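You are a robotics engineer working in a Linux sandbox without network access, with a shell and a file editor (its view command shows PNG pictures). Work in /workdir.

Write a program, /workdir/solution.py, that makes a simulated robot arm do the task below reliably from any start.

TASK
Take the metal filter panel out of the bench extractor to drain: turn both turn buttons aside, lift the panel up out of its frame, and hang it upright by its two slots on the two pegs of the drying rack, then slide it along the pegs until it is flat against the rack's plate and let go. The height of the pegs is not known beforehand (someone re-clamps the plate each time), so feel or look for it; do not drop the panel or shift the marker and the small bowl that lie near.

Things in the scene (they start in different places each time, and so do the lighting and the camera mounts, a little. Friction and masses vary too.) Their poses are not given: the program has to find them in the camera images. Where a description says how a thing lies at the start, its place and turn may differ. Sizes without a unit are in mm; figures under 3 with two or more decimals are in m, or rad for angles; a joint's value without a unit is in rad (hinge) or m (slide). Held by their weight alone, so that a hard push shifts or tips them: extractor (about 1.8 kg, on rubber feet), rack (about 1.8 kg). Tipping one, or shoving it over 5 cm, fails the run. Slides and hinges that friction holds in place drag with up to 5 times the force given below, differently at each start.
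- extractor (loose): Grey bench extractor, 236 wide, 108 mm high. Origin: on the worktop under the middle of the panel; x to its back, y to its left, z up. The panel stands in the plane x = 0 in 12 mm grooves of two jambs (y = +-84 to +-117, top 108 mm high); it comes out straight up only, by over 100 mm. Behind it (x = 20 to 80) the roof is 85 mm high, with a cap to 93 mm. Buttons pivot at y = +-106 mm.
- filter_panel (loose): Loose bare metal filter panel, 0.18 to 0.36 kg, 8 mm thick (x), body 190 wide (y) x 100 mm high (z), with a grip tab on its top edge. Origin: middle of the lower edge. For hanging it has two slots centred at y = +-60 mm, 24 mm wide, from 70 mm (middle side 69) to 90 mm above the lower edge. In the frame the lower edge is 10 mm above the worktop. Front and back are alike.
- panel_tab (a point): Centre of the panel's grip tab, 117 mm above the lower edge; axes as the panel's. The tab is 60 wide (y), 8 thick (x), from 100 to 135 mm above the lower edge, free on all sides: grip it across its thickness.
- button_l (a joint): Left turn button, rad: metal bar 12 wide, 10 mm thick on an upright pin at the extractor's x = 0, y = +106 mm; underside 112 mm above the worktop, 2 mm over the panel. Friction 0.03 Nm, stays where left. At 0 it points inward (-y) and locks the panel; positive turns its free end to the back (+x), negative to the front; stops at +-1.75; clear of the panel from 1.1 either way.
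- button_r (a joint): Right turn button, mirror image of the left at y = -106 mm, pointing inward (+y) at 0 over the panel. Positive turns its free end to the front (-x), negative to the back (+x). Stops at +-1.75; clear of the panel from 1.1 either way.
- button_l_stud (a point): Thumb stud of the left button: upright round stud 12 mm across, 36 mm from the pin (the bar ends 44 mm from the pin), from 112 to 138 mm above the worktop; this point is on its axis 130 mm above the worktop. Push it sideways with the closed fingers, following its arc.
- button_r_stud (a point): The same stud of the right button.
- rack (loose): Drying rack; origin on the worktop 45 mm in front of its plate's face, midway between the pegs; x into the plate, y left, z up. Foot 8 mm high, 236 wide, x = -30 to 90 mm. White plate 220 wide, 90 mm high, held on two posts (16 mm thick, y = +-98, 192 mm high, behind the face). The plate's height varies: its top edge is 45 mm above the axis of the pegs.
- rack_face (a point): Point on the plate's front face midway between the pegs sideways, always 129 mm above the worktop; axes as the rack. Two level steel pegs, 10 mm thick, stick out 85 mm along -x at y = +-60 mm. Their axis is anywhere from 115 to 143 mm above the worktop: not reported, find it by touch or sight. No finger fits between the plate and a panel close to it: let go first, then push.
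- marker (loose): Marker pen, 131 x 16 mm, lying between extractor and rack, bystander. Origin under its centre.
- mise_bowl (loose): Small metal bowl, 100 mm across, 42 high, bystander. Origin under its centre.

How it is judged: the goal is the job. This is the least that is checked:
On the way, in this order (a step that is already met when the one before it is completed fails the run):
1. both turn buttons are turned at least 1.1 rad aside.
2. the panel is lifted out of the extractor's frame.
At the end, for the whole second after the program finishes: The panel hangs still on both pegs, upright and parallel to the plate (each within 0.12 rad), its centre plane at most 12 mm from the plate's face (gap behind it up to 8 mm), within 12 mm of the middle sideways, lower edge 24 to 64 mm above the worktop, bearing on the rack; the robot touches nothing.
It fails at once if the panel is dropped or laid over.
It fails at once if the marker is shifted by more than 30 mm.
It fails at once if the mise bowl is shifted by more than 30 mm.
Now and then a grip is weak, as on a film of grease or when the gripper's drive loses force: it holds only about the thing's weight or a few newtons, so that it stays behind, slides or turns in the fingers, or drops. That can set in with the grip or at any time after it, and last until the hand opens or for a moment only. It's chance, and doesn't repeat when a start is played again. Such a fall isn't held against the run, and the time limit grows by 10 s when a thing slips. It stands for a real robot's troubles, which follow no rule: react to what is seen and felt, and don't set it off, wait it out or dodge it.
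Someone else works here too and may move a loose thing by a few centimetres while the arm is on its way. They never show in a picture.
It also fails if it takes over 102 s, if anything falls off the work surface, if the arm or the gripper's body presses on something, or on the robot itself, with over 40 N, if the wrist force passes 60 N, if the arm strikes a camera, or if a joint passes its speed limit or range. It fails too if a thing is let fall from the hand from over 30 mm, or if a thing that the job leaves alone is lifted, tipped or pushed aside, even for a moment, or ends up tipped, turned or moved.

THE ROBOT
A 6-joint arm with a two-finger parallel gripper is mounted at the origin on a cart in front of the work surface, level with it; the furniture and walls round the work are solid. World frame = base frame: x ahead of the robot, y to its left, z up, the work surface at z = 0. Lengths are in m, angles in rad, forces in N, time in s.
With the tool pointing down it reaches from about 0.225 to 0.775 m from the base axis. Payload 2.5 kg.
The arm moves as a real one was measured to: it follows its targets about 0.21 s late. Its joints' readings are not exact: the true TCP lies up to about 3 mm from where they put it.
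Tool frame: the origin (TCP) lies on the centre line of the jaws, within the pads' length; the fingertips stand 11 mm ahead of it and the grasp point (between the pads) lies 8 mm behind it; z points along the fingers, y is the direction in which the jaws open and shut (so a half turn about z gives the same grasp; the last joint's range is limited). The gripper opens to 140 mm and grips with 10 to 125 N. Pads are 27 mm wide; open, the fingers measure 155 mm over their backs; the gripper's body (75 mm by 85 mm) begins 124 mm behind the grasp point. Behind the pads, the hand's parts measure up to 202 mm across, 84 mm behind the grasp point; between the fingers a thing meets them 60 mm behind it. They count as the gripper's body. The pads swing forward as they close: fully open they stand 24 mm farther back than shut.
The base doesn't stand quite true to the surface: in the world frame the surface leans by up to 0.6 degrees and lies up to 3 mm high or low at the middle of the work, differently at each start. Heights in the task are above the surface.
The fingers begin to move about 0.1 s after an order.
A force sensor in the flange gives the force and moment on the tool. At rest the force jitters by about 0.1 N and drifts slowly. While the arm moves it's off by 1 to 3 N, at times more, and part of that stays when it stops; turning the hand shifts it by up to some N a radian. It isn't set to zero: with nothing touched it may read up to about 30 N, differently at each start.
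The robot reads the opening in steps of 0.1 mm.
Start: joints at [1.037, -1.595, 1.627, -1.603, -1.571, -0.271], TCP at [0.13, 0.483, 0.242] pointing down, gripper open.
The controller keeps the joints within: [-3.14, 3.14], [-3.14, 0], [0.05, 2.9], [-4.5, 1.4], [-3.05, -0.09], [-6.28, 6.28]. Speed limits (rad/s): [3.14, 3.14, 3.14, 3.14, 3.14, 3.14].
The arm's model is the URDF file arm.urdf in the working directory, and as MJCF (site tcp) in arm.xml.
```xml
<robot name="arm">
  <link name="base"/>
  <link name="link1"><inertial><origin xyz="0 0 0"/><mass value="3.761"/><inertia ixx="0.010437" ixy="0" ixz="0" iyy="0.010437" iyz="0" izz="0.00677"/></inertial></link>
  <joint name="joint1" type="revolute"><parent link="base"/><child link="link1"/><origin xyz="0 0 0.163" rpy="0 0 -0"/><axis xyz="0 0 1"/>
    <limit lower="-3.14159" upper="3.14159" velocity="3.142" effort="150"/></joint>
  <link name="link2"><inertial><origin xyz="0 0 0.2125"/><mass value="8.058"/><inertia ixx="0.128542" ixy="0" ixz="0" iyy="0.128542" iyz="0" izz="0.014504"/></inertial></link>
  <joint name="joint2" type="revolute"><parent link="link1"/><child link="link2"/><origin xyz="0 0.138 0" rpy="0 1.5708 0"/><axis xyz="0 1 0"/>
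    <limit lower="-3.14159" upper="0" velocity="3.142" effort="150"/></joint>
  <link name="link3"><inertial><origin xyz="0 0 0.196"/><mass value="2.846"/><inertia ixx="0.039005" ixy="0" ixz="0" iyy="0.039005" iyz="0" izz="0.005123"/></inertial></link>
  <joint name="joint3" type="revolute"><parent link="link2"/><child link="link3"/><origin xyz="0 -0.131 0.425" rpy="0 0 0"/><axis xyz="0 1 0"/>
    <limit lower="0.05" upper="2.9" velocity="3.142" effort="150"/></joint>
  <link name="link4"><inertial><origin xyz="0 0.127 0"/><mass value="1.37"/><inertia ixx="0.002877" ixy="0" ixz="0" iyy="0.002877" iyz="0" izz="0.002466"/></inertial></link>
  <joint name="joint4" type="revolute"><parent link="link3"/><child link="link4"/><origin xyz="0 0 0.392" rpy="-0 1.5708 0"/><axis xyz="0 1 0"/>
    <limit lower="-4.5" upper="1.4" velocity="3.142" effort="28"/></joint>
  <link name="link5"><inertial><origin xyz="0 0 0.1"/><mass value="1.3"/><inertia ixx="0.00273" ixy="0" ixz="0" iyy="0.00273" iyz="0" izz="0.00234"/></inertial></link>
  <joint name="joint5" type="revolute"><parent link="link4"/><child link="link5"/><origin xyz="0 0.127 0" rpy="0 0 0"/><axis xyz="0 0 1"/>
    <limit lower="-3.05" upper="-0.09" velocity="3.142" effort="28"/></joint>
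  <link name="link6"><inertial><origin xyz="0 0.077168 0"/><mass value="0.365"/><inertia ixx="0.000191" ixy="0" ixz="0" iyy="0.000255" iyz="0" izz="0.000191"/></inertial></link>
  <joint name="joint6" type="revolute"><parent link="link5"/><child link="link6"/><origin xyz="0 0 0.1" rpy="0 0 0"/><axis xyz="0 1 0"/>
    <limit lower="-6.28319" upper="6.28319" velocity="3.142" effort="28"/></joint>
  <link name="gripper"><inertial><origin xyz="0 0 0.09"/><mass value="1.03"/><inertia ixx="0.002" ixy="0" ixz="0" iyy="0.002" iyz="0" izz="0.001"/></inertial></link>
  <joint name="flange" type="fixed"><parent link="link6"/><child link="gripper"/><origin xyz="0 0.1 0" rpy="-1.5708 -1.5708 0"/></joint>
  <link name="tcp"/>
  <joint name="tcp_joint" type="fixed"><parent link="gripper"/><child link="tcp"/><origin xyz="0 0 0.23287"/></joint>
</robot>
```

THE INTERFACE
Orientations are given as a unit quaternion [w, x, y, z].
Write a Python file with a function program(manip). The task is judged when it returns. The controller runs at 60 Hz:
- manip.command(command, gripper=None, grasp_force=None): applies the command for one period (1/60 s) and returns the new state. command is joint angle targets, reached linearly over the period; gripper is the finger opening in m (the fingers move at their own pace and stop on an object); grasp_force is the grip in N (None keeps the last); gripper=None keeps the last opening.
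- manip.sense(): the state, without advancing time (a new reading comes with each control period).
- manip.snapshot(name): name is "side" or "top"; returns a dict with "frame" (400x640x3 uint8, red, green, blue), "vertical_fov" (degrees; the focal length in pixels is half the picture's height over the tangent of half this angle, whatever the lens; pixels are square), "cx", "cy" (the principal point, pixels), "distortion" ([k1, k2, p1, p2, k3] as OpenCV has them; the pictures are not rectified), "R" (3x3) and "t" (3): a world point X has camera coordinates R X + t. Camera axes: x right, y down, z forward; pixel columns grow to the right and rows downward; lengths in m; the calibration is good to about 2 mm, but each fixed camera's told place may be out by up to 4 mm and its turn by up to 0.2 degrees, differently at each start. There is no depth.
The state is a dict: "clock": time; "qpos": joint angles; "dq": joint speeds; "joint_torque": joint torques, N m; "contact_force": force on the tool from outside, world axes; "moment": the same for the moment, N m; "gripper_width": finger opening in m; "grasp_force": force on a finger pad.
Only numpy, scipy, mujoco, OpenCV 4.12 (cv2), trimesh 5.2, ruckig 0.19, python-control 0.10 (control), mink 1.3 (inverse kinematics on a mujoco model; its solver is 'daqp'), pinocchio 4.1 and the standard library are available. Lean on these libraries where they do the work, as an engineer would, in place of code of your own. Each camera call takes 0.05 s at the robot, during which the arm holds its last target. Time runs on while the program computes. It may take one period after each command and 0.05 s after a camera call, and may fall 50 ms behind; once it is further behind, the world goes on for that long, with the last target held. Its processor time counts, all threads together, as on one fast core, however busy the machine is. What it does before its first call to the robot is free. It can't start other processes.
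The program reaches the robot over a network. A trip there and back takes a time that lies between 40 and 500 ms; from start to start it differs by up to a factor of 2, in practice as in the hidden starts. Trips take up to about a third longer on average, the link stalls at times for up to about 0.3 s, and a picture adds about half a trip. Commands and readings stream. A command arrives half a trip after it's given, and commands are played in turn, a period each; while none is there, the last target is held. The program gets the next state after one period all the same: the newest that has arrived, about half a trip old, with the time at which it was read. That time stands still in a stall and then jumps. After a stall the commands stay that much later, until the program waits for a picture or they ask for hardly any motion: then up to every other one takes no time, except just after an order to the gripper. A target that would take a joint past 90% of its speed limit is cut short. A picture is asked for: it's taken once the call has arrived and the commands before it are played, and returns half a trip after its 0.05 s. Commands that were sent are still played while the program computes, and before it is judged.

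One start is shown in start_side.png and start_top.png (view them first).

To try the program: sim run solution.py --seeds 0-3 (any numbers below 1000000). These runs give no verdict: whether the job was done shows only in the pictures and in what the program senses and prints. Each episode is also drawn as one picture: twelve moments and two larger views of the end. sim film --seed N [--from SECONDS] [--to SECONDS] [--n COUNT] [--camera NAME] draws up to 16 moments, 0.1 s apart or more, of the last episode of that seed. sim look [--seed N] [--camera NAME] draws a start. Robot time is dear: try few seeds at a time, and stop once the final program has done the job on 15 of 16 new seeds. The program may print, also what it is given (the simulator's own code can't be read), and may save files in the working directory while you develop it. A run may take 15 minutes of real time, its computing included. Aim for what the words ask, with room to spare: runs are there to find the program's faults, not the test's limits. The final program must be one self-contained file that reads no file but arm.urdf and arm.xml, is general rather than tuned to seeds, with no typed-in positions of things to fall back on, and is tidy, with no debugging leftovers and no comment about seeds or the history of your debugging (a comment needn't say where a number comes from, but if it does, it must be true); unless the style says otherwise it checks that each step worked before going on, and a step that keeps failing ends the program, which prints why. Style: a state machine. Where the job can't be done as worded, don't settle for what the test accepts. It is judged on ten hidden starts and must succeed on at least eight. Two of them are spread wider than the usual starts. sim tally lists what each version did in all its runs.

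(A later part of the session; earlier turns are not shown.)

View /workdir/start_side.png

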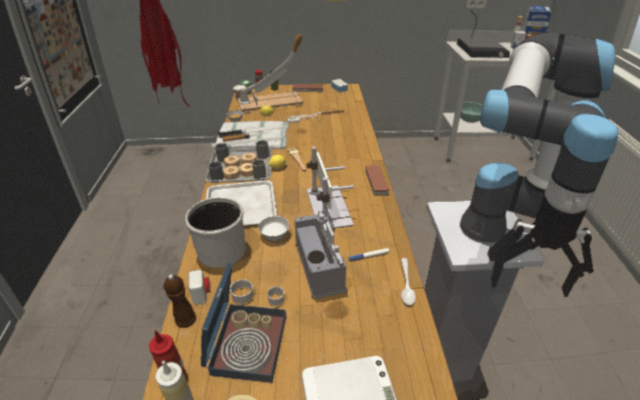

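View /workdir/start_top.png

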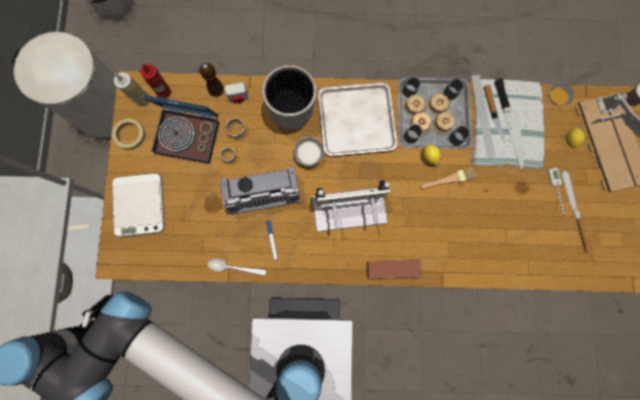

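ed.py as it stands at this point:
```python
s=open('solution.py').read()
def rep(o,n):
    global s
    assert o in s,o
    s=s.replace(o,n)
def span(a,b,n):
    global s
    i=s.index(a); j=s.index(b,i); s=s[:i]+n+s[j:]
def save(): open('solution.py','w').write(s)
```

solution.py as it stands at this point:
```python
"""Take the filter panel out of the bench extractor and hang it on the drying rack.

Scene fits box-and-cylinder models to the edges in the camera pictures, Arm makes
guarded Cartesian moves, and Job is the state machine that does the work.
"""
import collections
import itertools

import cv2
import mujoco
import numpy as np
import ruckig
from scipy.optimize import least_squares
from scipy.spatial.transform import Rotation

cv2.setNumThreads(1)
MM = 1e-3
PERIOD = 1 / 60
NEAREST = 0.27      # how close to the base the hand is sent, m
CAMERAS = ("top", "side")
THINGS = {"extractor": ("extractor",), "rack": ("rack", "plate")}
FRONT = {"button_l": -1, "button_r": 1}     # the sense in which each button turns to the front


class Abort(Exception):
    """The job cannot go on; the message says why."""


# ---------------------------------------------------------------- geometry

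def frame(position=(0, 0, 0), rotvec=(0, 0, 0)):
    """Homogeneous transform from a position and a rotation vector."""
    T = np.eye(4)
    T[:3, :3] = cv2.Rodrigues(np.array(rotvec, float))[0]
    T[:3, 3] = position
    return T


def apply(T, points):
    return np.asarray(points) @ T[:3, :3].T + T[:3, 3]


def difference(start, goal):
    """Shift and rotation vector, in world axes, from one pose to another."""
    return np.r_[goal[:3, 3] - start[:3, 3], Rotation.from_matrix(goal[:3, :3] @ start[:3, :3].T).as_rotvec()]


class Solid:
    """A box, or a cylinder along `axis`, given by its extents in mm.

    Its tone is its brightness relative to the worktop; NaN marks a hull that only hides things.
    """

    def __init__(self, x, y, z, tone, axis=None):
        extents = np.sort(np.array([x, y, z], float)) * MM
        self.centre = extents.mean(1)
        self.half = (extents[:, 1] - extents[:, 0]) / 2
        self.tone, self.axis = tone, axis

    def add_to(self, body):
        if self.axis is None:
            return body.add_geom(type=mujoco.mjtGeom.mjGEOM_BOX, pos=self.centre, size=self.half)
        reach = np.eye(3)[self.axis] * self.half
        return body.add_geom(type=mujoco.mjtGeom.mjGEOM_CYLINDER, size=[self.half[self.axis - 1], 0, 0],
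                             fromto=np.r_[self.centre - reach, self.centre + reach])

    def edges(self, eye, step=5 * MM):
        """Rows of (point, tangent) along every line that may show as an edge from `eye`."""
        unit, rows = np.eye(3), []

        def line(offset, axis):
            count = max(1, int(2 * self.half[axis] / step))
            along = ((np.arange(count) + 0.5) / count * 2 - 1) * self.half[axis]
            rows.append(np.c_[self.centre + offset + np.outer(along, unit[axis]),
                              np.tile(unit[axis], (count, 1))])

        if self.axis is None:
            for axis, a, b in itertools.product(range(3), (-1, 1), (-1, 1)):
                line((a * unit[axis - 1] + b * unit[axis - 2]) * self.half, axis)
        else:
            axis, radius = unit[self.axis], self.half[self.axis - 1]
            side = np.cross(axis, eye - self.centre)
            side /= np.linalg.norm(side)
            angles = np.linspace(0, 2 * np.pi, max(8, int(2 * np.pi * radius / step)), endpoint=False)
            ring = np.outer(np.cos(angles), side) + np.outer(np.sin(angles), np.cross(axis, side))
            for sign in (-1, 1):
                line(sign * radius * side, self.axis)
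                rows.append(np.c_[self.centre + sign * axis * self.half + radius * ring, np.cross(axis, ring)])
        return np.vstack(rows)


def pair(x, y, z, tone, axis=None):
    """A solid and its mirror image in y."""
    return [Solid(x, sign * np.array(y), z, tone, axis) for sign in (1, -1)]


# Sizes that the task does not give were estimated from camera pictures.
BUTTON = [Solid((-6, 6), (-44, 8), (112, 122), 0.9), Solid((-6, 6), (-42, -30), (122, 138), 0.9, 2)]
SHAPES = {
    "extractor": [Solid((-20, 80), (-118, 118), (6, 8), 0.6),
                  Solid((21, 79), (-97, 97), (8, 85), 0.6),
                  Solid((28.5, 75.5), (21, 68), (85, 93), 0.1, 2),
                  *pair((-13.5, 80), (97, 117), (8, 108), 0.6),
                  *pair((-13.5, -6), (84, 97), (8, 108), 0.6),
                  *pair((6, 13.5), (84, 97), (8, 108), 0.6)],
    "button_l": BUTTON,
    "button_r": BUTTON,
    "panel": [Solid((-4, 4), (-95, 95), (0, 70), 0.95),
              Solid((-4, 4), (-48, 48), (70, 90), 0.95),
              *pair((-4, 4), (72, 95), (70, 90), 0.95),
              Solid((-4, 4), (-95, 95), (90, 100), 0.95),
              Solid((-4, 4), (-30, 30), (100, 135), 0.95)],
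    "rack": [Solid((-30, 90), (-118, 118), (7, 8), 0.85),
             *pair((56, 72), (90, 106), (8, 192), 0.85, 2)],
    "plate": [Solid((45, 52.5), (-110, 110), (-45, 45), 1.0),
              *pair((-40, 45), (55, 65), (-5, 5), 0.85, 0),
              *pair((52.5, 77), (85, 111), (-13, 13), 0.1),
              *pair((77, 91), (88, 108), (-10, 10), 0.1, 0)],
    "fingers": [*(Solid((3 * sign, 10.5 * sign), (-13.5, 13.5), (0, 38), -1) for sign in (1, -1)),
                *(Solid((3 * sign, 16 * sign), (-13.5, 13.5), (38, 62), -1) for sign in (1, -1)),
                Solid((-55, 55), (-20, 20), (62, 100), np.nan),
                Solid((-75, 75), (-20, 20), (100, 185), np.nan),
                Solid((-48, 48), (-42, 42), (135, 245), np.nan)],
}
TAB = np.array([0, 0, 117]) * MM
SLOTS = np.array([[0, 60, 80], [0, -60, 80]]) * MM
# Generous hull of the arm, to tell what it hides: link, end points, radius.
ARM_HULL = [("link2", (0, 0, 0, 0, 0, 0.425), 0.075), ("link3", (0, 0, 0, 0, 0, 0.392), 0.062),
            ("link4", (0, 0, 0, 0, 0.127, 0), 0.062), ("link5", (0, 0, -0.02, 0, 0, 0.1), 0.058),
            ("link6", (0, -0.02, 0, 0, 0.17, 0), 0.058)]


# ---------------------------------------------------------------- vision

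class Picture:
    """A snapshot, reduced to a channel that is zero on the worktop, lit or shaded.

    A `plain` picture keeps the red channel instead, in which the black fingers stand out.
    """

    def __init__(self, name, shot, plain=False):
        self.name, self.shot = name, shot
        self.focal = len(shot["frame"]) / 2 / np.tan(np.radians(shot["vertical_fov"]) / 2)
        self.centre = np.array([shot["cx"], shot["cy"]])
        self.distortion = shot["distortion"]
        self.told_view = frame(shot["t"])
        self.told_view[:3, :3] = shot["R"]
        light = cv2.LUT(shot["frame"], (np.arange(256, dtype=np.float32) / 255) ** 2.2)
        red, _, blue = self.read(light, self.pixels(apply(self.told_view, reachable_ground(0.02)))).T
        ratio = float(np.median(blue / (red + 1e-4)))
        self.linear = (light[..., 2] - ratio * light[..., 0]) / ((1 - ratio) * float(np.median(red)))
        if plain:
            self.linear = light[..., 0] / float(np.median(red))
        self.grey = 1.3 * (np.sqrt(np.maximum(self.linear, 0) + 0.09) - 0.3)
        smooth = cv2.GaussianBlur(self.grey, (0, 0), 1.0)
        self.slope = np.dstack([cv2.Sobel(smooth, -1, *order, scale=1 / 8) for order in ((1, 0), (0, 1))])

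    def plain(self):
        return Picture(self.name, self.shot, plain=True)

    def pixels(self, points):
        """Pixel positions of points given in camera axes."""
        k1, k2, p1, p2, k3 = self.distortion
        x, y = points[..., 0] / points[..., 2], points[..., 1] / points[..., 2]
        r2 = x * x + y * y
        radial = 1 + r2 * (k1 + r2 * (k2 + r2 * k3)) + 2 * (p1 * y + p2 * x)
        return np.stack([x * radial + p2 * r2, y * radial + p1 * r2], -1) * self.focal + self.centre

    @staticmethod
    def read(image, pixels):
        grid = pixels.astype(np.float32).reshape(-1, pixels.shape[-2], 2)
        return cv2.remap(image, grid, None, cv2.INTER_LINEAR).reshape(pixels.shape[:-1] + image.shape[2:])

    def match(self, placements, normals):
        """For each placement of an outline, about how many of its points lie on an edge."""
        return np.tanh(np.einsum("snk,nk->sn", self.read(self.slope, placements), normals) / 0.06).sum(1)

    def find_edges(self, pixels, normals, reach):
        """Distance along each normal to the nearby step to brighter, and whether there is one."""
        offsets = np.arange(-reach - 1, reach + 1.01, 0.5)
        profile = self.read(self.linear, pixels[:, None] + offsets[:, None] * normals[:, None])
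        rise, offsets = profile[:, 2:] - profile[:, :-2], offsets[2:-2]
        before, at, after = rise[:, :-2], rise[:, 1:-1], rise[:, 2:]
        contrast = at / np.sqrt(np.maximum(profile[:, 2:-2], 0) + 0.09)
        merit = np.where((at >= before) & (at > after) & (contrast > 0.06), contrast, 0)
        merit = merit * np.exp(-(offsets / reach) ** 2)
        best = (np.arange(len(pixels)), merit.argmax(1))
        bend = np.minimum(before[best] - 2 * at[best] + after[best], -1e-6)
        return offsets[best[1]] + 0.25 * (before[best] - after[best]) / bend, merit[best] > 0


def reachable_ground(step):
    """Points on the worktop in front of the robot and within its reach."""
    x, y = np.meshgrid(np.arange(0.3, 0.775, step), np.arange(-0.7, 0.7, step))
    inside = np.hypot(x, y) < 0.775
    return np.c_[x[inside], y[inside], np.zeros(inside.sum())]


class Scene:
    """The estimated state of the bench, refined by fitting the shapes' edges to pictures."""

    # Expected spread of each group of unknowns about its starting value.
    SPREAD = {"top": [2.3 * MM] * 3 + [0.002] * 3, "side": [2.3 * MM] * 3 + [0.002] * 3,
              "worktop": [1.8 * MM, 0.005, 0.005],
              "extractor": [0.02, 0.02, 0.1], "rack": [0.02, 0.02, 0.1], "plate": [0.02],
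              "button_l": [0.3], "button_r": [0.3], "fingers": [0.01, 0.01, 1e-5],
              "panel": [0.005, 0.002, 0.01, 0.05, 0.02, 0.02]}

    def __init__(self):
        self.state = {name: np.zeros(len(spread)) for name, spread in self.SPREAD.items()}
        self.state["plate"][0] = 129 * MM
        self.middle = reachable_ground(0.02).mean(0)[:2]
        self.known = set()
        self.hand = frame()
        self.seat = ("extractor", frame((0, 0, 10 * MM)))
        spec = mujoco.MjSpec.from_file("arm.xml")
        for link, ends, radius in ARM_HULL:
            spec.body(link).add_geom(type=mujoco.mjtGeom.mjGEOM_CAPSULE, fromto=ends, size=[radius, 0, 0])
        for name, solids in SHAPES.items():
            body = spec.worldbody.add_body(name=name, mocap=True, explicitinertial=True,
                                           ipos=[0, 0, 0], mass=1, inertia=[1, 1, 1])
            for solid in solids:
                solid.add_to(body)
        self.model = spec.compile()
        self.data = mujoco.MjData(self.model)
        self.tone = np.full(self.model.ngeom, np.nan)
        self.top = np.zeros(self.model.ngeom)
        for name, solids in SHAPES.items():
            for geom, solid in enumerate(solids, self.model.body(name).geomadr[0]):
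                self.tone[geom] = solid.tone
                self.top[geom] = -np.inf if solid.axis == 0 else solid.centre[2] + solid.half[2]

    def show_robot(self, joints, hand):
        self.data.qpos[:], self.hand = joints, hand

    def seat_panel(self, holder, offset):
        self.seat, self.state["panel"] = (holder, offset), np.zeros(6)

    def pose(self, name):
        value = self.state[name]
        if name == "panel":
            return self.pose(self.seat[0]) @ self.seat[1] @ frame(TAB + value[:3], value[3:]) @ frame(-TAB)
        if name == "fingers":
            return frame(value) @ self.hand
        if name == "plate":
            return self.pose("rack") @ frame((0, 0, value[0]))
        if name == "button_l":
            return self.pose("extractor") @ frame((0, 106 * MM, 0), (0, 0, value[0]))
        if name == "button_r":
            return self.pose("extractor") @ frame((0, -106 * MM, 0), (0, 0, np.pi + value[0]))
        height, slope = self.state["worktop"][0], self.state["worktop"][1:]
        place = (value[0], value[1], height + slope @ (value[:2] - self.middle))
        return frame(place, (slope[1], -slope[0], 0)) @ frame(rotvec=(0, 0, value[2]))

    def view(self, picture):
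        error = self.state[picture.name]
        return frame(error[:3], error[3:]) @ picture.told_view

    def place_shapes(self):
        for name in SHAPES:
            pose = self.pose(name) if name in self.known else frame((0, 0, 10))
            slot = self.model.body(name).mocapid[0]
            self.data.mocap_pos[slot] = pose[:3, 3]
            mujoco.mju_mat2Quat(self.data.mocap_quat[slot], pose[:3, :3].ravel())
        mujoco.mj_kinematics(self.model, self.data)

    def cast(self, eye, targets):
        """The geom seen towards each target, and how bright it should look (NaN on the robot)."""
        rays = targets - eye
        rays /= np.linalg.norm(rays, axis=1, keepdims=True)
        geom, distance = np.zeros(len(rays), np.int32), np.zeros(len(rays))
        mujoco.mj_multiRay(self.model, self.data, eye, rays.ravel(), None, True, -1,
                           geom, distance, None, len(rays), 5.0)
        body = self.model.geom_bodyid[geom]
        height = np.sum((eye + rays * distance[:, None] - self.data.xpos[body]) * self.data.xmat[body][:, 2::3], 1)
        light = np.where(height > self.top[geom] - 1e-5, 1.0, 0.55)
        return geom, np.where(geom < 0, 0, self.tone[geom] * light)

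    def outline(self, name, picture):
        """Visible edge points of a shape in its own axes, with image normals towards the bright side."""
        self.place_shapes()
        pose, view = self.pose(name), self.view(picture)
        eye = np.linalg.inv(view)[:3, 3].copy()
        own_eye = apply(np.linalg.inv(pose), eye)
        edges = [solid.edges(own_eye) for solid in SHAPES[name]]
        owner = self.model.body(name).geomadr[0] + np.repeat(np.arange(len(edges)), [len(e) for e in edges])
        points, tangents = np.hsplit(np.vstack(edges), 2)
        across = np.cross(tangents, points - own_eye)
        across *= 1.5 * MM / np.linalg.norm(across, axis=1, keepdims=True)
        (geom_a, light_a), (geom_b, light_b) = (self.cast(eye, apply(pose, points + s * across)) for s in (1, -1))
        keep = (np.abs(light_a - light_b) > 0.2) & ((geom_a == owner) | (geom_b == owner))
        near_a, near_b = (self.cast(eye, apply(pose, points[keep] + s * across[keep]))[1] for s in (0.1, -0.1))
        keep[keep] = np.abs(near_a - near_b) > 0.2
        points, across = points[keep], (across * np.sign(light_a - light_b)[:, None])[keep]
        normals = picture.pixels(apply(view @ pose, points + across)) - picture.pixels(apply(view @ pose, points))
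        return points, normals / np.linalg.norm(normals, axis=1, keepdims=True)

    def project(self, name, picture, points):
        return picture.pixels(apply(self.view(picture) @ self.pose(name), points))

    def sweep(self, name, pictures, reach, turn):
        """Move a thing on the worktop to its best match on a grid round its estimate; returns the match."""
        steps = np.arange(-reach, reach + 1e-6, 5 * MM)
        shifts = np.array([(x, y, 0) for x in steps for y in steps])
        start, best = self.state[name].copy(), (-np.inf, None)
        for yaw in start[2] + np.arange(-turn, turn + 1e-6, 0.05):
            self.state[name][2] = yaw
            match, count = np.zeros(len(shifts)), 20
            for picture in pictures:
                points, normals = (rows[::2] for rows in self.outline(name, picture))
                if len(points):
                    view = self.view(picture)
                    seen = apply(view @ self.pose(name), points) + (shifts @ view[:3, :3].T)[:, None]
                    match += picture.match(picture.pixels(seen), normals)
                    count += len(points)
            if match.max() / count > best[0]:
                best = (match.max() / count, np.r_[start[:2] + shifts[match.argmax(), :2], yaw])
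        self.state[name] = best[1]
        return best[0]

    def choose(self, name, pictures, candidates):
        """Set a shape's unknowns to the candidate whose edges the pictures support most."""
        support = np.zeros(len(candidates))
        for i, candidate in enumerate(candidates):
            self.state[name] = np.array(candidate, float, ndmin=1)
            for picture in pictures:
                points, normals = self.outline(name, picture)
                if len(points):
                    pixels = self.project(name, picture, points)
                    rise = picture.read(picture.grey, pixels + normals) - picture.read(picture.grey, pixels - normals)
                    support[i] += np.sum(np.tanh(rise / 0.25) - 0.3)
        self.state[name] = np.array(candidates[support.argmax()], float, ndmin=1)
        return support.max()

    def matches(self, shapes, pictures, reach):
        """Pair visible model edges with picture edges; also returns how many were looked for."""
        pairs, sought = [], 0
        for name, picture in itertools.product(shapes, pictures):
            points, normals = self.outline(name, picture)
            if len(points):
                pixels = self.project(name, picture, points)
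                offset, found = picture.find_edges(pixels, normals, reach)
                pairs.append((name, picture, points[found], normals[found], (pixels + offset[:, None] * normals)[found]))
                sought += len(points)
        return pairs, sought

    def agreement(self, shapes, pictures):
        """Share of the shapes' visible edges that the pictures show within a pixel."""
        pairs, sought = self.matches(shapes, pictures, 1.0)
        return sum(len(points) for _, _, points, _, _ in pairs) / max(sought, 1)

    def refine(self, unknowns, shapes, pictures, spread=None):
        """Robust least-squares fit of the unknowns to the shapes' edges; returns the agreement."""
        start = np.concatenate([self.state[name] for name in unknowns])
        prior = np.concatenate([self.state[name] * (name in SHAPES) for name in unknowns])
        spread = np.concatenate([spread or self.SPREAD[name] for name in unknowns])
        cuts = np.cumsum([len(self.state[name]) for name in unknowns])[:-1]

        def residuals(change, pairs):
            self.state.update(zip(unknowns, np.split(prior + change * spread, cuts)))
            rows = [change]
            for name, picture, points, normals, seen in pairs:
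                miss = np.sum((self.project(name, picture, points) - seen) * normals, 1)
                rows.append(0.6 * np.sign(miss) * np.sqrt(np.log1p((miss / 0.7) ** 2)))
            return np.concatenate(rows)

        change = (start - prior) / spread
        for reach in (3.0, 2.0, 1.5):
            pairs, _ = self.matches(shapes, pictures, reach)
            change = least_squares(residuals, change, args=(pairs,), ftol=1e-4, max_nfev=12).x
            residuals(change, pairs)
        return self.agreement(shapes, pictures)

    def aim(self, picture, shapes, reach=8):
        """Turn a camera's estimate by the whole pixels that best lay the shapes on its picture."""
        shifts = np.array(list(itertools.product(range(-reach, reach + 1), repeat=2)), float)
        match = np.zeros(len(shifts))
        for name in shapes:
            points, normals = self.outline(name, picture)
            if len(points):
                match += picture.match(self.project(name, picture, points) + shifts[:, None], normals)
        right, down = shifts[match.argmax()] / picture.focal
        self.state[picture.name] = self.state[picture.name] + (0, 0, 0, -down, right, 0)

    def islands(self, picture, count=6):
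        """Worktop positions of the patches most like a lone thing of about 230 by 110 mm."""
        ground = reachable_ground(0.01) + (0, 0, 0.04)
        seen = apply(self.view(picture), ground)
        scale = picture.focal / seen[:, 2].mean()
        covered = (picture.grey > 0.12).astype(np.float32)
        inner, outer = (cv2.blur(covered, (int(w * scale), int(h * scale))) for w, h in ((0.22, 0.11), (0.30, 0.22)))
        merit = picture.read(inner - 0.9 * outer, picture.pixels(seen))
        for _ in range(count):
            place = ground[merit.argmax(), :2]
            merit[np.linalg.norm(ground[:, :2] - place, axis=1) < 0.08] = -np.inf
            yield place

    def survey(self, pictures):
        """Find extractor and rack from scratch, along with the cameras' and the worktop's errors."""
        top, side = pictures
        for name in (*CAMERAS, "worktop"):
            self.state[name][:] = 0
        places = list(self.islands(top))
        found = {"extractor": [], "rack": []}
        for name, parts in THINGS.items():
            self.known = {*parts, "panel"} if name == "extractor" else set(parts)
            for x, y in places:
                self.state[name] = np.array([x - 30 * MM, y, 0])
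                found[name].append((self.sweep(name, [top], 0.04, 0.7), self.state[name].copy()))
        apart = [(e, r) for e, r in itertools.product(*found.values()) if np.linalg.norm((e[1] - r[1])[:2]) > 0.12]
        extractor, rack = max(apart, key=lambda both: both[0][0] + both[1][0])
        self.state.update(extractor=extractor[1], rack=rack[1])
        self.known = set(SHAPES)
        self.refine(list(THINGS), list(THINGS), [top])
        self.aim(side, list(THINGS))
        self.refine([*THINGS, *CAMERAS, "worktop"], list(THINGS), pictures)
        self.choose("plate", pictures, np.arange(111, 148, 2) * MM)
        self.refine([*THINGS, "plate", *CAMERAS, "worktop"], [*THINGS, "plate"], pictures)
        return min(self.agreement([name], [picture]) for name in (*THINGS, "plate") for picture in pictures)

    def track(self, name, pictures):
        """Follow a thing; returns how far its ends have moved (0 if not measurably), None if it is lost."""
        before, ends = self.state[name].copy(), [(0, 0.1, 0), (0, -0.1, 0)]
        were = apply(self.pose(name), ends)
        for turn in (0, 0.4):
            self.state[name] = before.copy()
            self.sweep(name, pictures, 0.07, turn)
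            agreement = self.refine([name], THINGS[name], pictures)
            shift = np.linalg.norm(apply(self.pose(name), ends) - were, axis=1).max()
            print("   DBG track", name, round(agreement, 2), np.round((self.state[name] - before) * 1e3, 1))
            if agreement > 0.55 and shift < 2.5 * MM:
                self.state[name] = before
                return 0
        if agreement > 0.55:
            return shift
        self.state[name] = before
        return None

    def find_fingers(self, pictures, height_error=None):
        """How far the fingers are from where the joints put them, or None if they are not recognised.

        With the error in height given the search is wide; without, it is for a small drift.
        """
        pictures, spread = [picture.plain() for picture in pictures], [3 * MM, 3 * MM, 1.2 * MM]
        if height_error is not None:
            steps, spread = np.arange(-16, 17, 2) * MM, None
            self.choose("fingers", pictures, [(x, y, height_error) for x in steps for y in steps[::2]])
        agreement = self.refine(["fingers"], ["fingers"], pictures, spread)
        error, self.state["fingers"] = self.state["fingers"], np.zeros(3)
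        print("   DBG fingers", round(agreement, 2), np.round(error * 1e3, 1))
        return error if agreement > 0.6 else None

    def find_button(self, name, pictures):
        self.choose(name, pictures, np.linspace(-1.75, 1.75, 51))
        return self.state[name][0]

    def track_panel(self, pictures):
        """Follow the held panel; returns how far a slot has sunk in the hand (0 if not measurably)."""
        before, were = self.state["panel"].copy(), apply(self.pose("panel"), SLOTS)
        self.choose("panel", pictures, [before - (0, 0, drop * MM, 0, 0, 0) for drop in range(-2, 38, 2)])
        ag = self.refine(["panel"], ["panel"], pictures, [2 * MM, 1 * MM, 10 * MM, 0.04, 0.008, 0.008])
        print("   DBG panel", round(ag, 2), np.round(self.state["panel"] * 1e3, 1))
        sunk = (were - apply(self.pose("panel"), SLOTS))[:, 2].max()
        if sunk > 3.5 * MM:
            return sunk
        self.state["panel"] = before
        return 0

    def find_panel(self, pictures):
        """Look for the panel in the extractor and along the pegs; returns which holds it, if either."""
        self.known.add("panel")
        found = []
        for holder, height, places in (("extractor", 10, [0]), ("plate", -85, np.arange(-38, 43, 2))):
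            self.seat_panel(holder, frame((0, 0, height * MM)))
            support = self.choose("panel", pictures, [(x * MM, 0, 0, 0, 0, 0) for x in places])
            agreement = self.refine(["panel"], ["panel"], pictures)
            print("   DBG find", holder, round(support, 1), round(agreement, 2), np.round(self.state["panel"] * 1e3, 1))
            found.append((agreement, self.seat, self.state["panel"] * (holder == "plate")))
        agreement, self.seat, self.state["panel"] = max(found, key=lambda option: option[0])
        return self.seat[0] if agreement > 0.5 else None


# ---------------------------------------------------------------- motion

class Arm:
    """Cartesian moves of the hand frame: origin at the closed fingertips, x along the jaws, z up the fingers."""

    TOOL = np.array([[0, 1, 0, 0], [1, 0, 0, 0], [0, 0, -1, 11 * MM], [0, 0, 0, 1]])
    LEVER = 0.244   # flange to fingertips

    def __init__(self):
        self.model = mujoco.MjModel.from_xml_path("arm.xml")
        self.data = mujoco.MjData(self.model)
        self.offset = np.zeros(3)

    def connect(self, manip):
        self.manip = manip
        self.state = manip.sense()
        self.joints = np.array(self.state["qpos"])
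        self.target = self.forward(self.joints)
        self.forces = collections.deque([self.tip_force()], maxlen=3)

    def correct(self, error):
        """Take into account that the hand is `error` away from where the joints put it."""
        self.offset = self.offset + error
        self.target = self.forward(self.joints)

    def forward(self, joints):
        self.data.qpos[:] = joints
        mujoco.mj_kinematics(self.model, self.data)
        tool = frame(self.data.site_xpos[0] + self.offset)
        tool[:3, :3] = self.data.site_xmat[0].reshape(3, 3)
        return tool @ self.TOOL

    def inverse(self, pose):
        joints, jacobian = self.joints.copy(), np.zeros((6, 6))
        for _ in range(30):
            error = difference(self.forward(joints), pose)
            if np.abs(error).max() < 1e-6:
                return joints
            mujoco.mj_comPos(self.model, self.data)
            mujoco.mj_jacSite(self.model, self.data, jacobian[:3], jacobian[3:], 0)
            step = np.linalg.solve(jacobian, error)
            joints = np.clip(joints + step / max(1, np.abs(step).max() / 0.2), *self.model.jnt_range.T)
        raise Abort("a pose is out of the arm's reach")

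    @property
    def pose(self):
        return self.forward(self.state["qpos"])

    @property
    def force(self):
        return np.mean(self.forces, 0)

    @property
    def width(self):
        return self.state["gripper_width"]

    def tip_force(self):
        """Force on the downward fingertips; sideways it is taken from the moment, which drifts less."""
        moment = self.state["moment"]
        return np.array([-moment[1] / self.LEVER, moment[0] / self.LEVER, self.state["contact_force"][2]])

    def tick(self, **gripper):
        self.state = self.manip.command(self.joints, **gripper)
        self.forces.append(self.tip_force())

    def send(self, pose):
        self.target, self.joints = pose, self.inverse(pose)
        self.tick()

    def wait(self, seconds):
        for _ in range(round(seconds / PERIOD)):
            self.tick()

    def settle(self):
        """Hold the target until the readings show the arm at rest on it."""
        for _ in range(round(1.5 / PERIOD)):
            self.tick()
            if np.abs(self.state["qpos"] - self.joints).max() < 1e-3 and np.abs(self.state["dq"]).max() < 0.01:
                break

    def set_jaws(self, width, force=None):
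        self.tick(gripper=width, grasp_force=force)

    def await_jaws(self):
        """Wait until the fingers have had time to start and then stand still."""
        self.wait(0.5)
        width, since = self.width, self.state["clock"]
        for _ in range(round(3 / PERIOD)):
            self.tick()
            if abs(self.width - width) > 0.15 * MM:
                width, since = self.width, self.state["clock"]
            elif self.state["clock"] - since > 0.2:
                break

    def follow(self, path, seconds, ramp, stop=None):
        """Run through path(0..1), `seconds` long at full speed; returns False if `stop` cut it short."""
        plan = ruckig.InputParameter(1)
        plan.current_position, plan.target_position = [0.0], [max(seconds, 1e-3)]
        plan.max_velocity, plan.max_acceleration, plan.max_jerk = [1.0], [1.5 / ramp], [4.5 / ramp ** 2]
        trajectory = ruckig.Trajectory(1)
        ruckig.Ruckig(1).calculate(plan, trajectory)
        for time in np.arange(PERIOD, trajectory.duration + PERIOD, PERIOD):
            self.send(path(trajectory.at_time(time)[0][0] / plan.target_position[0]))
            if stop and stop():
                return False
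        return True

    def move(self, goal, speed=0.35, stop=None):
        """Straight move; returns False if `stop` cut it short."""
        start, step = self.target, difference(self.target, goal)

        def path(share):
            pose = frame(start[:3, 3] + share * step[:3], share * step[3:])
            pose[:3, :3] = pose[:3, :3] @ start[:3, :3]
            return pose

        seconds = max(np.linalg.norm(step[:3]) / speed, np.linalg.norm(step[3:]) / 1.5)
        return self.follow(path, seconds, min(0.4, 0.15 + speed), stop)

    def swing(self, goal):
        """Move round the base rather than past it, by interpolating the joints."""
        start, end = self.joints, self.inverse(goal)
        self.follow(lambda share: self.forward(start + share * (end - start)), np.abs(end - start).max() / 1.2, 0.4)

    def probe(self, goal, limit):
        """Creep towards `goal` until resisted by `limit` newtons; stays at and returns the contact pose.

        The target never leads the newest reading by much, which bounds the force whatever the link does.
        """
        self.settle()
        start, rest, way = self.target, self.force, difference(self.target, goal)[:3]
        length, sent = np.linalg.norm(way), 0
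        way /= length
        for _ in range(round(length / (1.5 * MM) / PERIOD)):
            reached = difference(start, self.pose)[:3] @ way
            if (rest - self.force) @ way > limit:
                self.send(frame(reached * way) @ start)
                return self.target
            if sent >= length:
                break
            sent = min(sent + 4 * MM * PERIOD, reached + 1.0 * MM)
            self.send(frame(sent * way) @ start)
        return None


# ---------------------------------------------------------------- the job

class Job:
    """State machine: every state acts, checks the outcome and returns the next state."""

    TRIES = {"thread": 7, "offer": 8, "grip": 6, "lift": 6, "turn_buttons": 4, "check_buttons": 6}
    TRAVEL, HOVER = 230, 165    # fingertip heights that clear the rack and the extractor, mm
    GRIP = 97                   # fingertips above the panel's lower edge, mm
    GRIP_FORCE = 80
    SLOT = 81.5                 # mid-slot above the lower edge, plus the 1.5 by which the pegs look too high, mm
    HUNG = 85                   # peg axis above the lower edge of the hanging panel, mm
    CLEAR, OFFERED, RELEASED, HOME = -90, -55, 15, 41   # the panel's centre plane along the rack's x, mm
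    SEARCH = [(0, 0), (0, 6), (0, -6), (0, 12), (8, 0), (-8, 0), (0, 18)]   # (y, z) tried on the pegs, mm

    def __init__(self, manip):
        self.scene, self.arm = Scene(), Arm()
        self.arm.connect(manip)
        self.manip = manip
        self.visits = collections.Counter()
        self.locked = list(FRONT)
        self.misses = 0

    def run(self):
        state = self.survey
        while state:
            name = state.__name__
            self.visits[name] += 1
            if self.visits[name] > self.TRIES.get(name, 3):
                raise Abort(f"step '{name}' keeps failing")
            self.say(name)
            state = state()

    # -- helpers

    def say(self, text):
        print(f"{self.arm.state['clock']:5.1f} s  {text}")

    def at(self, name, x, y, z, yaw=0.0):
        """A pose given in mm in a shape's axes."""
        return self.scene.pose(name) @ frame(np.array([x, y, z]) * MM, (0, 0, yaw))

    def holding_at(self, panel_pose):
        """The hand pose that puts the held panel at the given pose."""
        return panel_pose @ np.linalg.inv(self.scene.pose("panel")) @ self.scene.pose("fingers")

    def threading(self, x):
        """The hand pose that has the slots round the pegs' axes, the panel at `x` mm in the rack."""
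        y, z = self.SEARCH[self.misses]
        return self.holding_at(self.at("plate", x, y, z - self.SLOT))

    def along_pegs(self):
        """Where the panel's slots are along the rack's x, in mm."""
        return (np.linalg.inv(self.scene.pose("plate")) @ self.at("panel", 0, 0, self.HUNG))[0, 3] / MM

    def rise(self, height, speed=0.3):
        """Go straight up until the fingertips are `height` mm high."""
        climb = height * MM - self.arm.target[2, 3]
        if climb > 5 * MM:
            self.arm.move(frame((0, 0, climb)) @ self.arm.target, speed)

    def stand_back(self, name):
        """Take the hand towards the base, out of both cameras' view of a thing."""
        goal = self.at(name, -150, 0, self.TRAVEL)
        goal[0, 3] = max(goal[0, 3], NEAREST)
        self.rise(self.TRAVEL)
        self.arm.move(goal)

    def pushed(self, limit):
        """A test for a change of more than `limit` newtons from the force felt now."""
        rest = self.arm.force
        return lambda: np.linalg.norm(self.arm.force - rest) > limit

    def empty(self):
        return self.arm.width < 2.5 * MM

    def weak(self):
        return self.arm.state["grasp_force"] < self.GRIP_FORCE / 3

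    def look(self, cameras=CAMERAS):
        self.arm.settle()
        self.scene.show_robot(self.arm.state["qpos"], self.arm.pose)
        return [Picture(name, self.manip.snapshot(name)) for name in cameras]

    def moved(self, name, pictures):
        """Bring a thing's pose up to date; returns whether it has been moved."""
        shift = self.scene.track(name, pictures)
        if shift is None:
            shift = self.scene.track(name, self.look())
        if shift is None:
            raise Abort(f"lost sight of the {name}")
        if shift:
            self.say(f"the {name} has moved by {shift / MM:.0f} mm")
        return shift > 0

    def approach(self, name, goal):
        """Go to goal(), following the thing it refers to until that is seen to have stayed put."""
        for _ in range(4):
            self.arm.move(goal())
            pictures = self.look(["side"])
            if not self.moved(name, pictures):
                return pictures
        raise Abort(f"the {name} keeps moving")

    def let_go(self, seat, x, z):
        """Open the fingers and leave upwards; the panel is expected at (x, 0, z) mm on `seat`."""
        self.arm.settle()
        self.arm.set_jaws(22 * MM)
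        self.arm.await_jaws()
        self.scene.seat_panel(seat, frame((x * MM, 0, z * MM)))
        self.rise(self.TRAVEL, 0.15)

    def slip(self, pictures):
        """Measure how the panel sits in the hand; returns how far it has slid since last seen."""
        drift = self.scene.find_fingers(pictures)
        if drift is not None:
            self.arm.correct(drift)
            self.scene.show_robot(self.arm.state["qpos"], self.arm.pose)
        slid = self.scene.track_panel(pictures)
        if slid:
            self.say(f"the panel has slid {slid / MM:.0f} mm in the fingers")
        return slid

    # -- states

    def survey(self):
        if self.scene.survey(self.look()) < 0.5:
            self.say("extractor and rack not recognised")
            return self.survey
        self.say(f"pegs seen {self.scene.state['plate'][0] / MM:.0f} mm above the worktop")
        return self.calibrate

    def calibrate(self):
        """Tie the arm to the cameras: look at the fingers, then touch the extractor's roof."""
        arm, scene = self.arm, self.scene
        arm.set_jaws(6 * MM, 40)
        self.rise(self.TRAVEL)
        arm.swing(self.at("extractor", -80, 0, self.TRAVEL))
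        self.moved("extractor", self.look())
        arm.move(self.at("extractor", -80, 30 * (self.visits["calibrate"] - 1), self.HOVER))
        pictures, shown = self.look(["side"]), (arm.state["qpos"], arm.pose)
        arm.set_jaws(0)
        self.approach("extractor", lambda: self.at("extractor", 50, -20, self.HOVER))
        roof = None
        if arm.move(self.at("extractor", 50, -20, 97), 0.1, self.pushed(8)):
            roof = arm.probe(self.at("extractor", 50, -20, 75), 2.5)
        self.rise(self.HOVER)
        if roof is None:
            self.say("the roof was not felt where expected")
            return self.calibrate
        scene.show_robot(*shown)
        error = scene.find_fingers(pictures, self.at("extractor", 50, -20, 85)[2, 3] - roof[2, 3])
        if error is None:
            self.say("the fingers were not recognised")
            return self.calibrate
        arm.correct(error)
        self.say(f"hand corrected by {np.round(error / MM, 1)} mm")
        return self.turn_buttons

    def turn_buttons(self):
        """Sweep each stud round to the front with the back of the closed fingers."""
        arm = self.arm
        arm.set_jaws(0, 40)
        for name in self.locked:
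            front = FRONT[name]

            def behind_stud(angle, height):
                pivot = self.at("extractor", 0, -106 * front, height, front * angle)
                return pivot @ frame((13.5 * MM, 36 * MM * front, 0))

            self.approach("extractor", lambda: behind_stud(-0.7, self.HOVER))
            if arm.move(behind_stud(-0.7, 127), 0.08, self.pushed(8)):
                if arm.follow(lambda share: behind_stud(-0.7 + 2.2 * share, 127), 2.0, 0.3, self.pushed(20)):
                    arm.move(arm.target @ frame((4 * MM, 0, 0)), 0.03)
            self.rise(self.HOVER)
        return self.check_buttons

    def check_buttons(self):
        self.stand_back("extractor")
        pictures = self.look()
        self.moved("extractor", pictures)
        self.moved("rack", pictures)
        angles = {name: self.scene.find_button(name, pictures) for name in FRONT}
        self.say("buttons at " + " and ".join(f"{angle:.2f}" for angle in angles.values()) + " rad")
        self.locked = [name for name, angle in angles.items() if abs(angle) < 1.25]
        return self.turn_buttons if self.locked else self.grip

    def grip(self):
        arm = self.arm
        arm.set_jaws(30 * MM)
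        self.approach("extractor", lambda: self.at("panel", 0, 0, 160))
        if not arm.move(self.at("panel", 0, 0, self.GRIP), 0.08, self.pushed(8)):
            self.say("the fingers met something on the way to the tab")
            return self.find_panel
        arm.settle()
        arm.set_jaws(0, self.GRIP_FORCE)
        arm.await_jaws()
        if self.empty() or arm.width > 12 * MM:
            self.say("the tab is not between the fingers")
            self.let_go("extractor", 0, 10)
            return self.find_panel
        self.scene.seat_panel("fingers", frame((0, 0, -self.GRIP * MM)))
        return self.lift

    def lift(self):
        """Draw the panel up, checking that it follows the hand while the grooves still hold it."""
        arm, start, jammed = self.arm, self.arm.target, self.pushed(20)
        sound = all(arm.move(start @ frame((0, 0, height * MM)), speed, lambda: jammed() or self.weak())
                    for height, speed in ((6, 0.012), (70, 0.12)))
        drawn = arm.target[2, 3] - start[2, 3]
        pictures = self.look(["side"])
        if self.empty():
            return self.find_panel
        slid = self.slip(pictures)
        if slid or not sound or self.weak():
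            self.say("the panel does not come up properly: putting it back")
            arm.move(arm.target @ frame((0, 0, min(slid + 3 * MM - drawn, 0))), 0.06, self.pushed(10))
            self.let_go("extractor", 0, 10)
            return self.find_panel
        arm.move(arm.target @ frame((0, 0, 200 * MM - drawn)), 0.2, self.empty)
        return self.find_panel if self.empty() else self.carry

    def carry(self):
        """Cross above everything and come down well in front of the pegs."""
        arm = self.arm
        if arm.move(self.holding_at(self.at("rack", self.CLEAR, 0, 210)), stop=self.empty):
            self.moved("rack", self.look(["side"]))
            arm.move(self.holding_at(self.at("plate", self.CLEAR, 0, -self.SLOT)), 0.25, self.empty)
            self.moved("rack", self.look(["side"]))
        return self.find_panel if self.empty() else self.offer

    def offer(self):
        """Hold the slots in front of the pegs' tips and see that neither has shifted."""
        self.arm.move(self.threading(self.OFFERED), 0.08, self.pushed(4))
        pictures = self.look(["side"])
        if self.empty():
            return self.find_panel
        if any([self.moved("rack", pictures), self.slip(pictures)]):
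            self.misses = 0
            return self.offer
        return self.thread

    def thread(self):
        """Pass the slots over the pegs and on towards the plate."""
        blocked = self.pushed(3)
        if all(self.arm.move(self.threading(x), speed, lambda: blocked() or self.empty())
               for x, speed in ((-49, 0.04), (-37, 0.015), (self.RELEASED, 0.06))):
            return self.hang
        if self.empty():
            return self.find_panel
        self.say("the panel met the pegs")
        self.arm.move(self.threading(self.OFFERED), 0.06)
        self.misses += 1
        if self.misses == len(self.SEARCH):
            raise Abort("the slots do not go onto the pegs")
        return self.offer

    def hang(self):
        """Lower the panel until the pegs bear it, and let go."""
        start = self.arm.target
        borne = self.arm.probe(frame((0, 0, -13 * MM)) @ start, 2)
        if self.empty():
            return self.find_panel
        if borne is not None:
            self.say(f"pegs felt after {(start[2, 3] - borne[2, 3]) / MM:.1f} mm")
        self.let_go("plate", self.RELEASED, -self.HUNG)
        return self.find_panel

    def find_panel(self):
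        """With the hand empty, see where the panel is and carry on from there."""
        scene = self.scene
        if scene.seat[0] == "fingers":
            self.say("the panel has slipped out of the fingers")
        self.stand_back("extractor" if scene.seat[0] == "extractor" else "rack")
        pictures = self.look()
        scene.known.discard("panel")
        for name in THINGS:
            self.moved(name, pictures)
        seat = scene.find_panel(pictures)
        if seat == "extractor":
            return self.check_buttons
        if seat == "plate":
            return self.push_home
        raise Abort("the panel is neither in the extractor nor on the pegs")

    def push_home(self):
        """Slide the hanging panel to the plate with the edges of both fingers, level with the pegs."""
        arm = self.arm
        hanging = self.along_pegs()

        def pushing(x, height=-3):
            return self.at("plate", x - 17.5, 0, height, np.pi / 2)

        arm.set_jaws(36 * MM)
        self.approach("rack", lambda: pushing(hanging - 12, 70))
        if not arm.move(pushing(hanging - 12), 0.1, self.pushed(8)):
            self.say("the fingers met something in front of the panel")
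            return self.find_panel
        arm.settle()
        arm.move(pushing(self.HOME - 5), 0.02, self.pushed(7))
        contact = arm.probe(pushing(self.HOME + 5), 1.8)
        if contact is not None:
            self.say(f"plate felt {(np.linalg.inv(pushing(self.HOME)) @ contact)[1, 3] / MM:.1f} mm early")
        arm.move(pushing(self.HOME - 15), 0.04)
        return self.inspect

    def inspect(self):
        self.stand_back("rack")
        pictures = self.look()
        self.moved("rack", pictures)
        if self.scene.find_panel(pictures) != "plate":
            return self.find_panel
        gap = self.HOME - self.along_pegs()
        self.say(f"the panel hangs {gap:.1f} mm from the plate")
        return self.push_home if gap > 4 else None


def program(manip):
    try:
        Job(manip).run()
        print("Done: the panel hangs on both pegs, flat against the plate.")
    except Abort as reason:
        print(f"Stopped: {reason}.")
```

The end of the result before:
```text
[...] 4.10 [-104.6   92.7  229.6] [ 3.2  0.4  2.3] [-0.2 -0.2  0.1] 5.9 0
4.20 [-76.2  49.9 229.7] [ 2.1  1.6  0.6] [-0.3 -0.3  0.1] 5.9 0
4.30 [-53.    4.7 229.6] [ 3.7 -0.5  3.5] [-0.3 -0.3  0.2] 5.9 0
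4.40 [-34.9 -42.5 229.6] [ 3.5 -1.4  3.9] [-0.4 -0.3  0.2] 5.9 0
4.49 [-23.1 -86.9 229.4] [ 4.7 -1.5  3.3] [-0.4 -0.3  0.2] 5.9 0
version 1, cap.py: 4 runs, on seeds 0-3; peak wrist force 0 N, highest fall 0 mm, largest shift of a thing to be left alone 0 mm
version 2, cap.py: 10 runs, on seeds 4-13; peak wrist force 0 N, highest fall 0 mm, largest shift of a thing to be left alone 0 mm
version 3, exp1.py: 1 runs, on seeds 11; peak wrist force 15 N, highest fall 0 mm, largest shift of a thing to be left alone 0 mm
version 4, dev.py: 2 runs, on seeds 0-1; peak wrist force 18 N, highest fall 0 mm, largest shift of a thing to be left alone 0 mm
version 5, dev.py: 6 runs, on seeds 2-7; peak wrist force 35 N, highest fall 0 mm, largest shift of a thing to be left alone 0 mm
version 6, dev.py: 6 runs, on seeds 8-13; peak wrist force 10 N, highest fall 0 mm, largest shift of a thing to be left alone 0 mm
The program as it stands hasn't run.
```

```bash
cd /workdir; grep 'DBG find' all.txt | awk '{print $3,$4,$5}' | sort -k1,1 -k2,2n | awk '{a[$1]=a[$1]" "$2"/"$3}END{for(k in a)print k,a[k]}'
python3 - <<'E'
from ed import *
span("    def pushed(","    def empty(",'''    def pushed(self, sideways=6, vertical=8):
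        """A test for a change of more than so many newtons from the force felt now."""
        rest = self.arm.force
        return lambda: np.linalg.norm((self.arm.force - rest) / (sideways, sideways, vertical)) > 1

''')
rep("self.pushed(8)","self.pushed()"); rep("self.pushed(7)","self.pushed()")
rep("2.0, 0.3, self.pushed(20))","2.0, 0.3, self.pushed(20, 20))")
rep("self.arm.target, self.pushed(20)","self.arm.target, self.pushed(20, 20)")
rep("self.pushed(10)","self.pushed()"); rep("self.pushed(3)","self.pushed(2)"); rep("self.pushed(4)","self.pushed(2)")
rep('''            self.misses = 0
            return self.offer
''','''            self.misses = 0
            self.arm.move(self.threading(self.OFFERED), 0.08)
''')
rep("((-49, 0.04), (-37, 0.015),","((-48, 0.04), (-38, 0.01),")
rep('''        if borne is not None:
            self.say(f"pegs felt''','''        if borne is None:
            self.say("the pegs do not bear the panel")
            self.arm.move(start, 0.06)
            return self.offer
        self.say(f"pegs felt''')
rep('''self.stand_back("extractor" if scene.seat[0] == "extractor" else "rack")''','''self.stand_back(min(THINGS, key=lambda name: np.linalg.norm(scene.state[name][:2] - self.arm.target[:2, 3])))''')
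rep('''found.append((agreement, self.seat''','''found.append((agreement * (support > 0), self.seat''')
rep('''        keep = (np.abs(light_a - light_b) > 0.2) & ((geom_a == owner) | (geom_b == owner))
''','''        keep = (np.abs(light_a - light_b) > 0.2) & ((geom_a == owner) | (geom_b == owner))
        keep &= picture.contains(self.project(name, picture, points))
        if not keep.any():
            return points[keep], np.zeros((0, 2))
''')
rep('''    @staticmethod
    def read''','''    def contains(self, pixels, margin=5):
        return np.all((pixels > margin) & (pixels < np.array(self.grey.shape[::-1]) - margin), 1)

    @staticmethod
    def read''')
rep('''        return self.push_home if gap > 4 else None''','''        askew = np.abs(self.scene.state["panel"][3:]).max()
        return self.push_home if gap > 3.5 or askew > 0.1 else None''')
save()
E
cat solution.py > inj.py; cat >> inj.py <<'E'
class Faulty(Job):
    def turn_buttons(s):
        if s.visits['turn_buttons']==1: s.scene.state['extractor']+=(0.02,-0.025,0.12)
        return super().turn_buttons()
    def grip(s):
        # the fingers take the tab higher than the program believes, as after a slide
        s.GRIP=97+11; r=super().grip(); s.GRIP=97
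        s.scene.seat_panel("fingers", frame((0,0,-.097))); return r
    def slip(s,p):
        if s.visits['lift']==2 and not s.visits['offer']: return 0
        if s.visits['offer'] and s.scene.state['rack'][1]>0:
            b=s.scene.state['panel'].copy(); super().slip(p); s.scene.state['panel']=b; print('   (ignored)'); return 0
        return super().slip(p)
def program(m):
    try: Faulty(m).run(); print('DONE')
    except Abort as e: print('ABORT',e)
E
sim run inj.py --seeds 4-5 | grep -v 'DBG track'
```

```text
extractor  -103.5/0.3 -102.5/0.25 -58.0/0.32 -57.5/0.31 -54.4/0.28 -54.1/0.25 -51.6/0.32 -51.1/0.31 -47.9/0.38 -46.7/0.37 -45.5/0.32 -45.3/0.33 -44.1/0.23 -43.9/0.39 -42.5/0.45 -42.5/0.49 -42.5/0.52 -42.1/0.26 -40.9/0.33 -40.7/0.32 -34.8/0.36 -33.8/0.33 -31.4/0.28 -31.3/0.29 -26.6/0.29 -25.4/0.28 -24.1/0.5 -24.1/0.5 81.9/0.96
plate  25.4/0.45 38.1/0.67 43.8/0.7 46.5/0.79 57.1/0.74 67.4/0.92 69.9/0.73 72.9/0.81 86.6/0.89 86.8/0.89 87.7/0.8 90.3/0.8 93.6/0.86 93.8/0.9 97.8/0.87 99.6/0.76 100.0/0.85 101.7/0.74 104.1/0.8 105.7/0.82 106.1/0.8 107.9/0.9 109.5/0.79 110.0/0.85 110.6/0.84 114.5/0.81 119.1/0.83 119.9/0.9 155.9/0.94
seed 4: ran (75.68 s, 4.8 s of it while the program computed)
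  peaks (forces smoothed over 0.04 s; joint_speed as a share of its limit): {'wrist_N': 8.02, 'joint_speed': 0.63}
  printed:
      0.0 s  survey
      0.0 s  pegs seen 128 mm above the worktop
      0.0 s  calibrate
       DBG fingers 0.97 [-0.1 -6.1 -5.4]
     12.1 s  hand corrected by [-0.1 -6.1 -5.4] mm
     12.1 s  turn_buttons
     14.1 s  the extractor has moved by 41 mm
     25.4 s  check_buttons
     28.0 s  buttons at -1.61 and 1.40 rad
     28.0 s  grip
     32.4 s  lift
       DBG fingers 0.97 [-0.2 -0.   0. ]
       DBG panel 1.0 [  0.1  -0.  -11.1  -1.4  -0.4  -0.1]
     34.4 s  the panel has slid 11 mm in the fingers
     34.4 s  the panel does not come up properly: putting it back
     38.0 s  find_panel
       DBG find extractor 87.8 0.97 [ 0.4 -0.2  1.  -4.8 -8.7 -0.8]
       DBG find plate 1.9 0.35 [-33.8  -0.4  -4.2 -15.3 -32.4  -3.1]
     39.5 s  check_buttons
     40.5 s  buttons at -1.61 and 1.40 rad
     40.5 s  grip
     44.8 s  lift
     48.0 s  carry
     51.8 s  offer
       DBG fingers 1.0 [-0.8 -0.7  0.2]
       DBG panel 0.96 [  0.6  -0.   -9.  -13.2  -8.5  12.7]
     53.1 s  the panel has slid 10 mm in the fingers
     53.8 s  thread
     56.4 s  hang
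     58.0 s  pegs felt after 3.4 mm
     59.6 s  find_panel
       DBG find extractor -25.0 0.3 [  1.3   0.1   4.6   1.3  -2.1 -20.8]
       DBG find plate 99.9 0.83 [ 13.9  -0.9  -2.2  -5.7   0.5 -12.6]
     61.0 s  push_home
     70.1 s  plate felt -0.3 mm early
     70.7 s  inspect
       DBG find extractor -25.8 0.29 [  1.2   0.4   5.5   4.7  -4.5 -19.7]
       DBG find plate 118.2 0.83 [41.6 -0.9 -2.9  0.3  3.7 -4.8]
     73.6 s  the panel hangs -0.4 mm from the plate
    DONE
seed 5: ran (81.24 s, 5.05 s of it while the program computed)
  peaks (forces smoothed over 0.04 s; joint_speed as a share of its limit): {'wrist_N': 9.52, 'joint_speed': 0.57}
  printed:
      0.0 s  survey
      0.0 s  pegs seen 142 mm above the worktop
      0.0 s  calibrate
       DBG fingers 1.0 [-1.3 -9.6 -2.2]
     14.5 s  hand corrected by [-1.3 -9.6 -2.2] mm
     14.5 s  turn_buttons
     16.6 s  the extractor has moved by 41 mm
     27.9 s  check_buttons
     30.6 s  buttons at -1.75 and 1.47 rad
     30.6 s  grip
     35.1 s  lift
       DBG fingers 0.95 [ 0.2  0.1 -0. ]
       DBG panel 1.0 [ 0.1  0.  -9.  -5.   0.3 -1. ]
     37.0 s  the panel has slid 9 mm in the fingers
     37.0 s  the panel does not come up properly: putting it back
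     40.9 s  find_panel
       DBG find extractor 80.9 0.96 [ 0.3  0.2  0.5  0.1 -4.6 -3.5]
       DBG find plate 33.9 0.35 [-35.4   1.2  -6.3  44.9 -39.5 -39.5]
     42.3 s  check_buttons
     43.3 s  buttons at -1.75 and 1.54 rad
     43.3 s  grip
     47.9 s  lift
     51.1 s  carry
     55.0 s  offer
       DBG fingers 0.98 [ 1.7  1.4 -0.3]
       DBG panel 1.0 [  0.   -0.  -10.2 -13.7  -1.5   1.5]
     56.4 s  the panel has slid 11 mm in the fingers
       (ignored)
     56.4 s  thread
     57.9 s  the panel met the pegs
     58.4 s  offer
       DBG fingers 1.0 [-0.3  0.8 -0.1]
       DBG panel 1.0 [  0.2  -0.   -9.8 -14.6   0.2   1. ]
     59.1 s  the panel has slid 11 mm in the fingers
       (ignored)
     59.1 s  thread
     62.1 s  hang
     63.1 s  pegs felt after 0.9 mm
     64.6 s  find_panel
       DBG find extractor -42.1 0.41 [-5.9  0.   7.7 15.6  8.2  2.8]
       DBG find plate 119.2 0.81 [15.9  0.3 -3.2 -8.6 13.4 -3.3]
     66.0 s  push_home
     75.7 s  plate felt -1.7 mm early
     76.3 s  inspect
       DBG find extractor -41.5 0.49 [ -6.2   0.3   7.4  36.5  10.6 -11.2]
       DBG find plate 91.3 0.81 [43.8  0.1 -3.3 14.4 24.5  1.5]
     79.1 s  the panel hangs -2.0 mm from the plate
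    DONE
seed 4 drawn, picture: /workdir/pics/film_31_4.png
seed 5 drawn, picture: /workdir/pics/film_31_5.png
2 run
```

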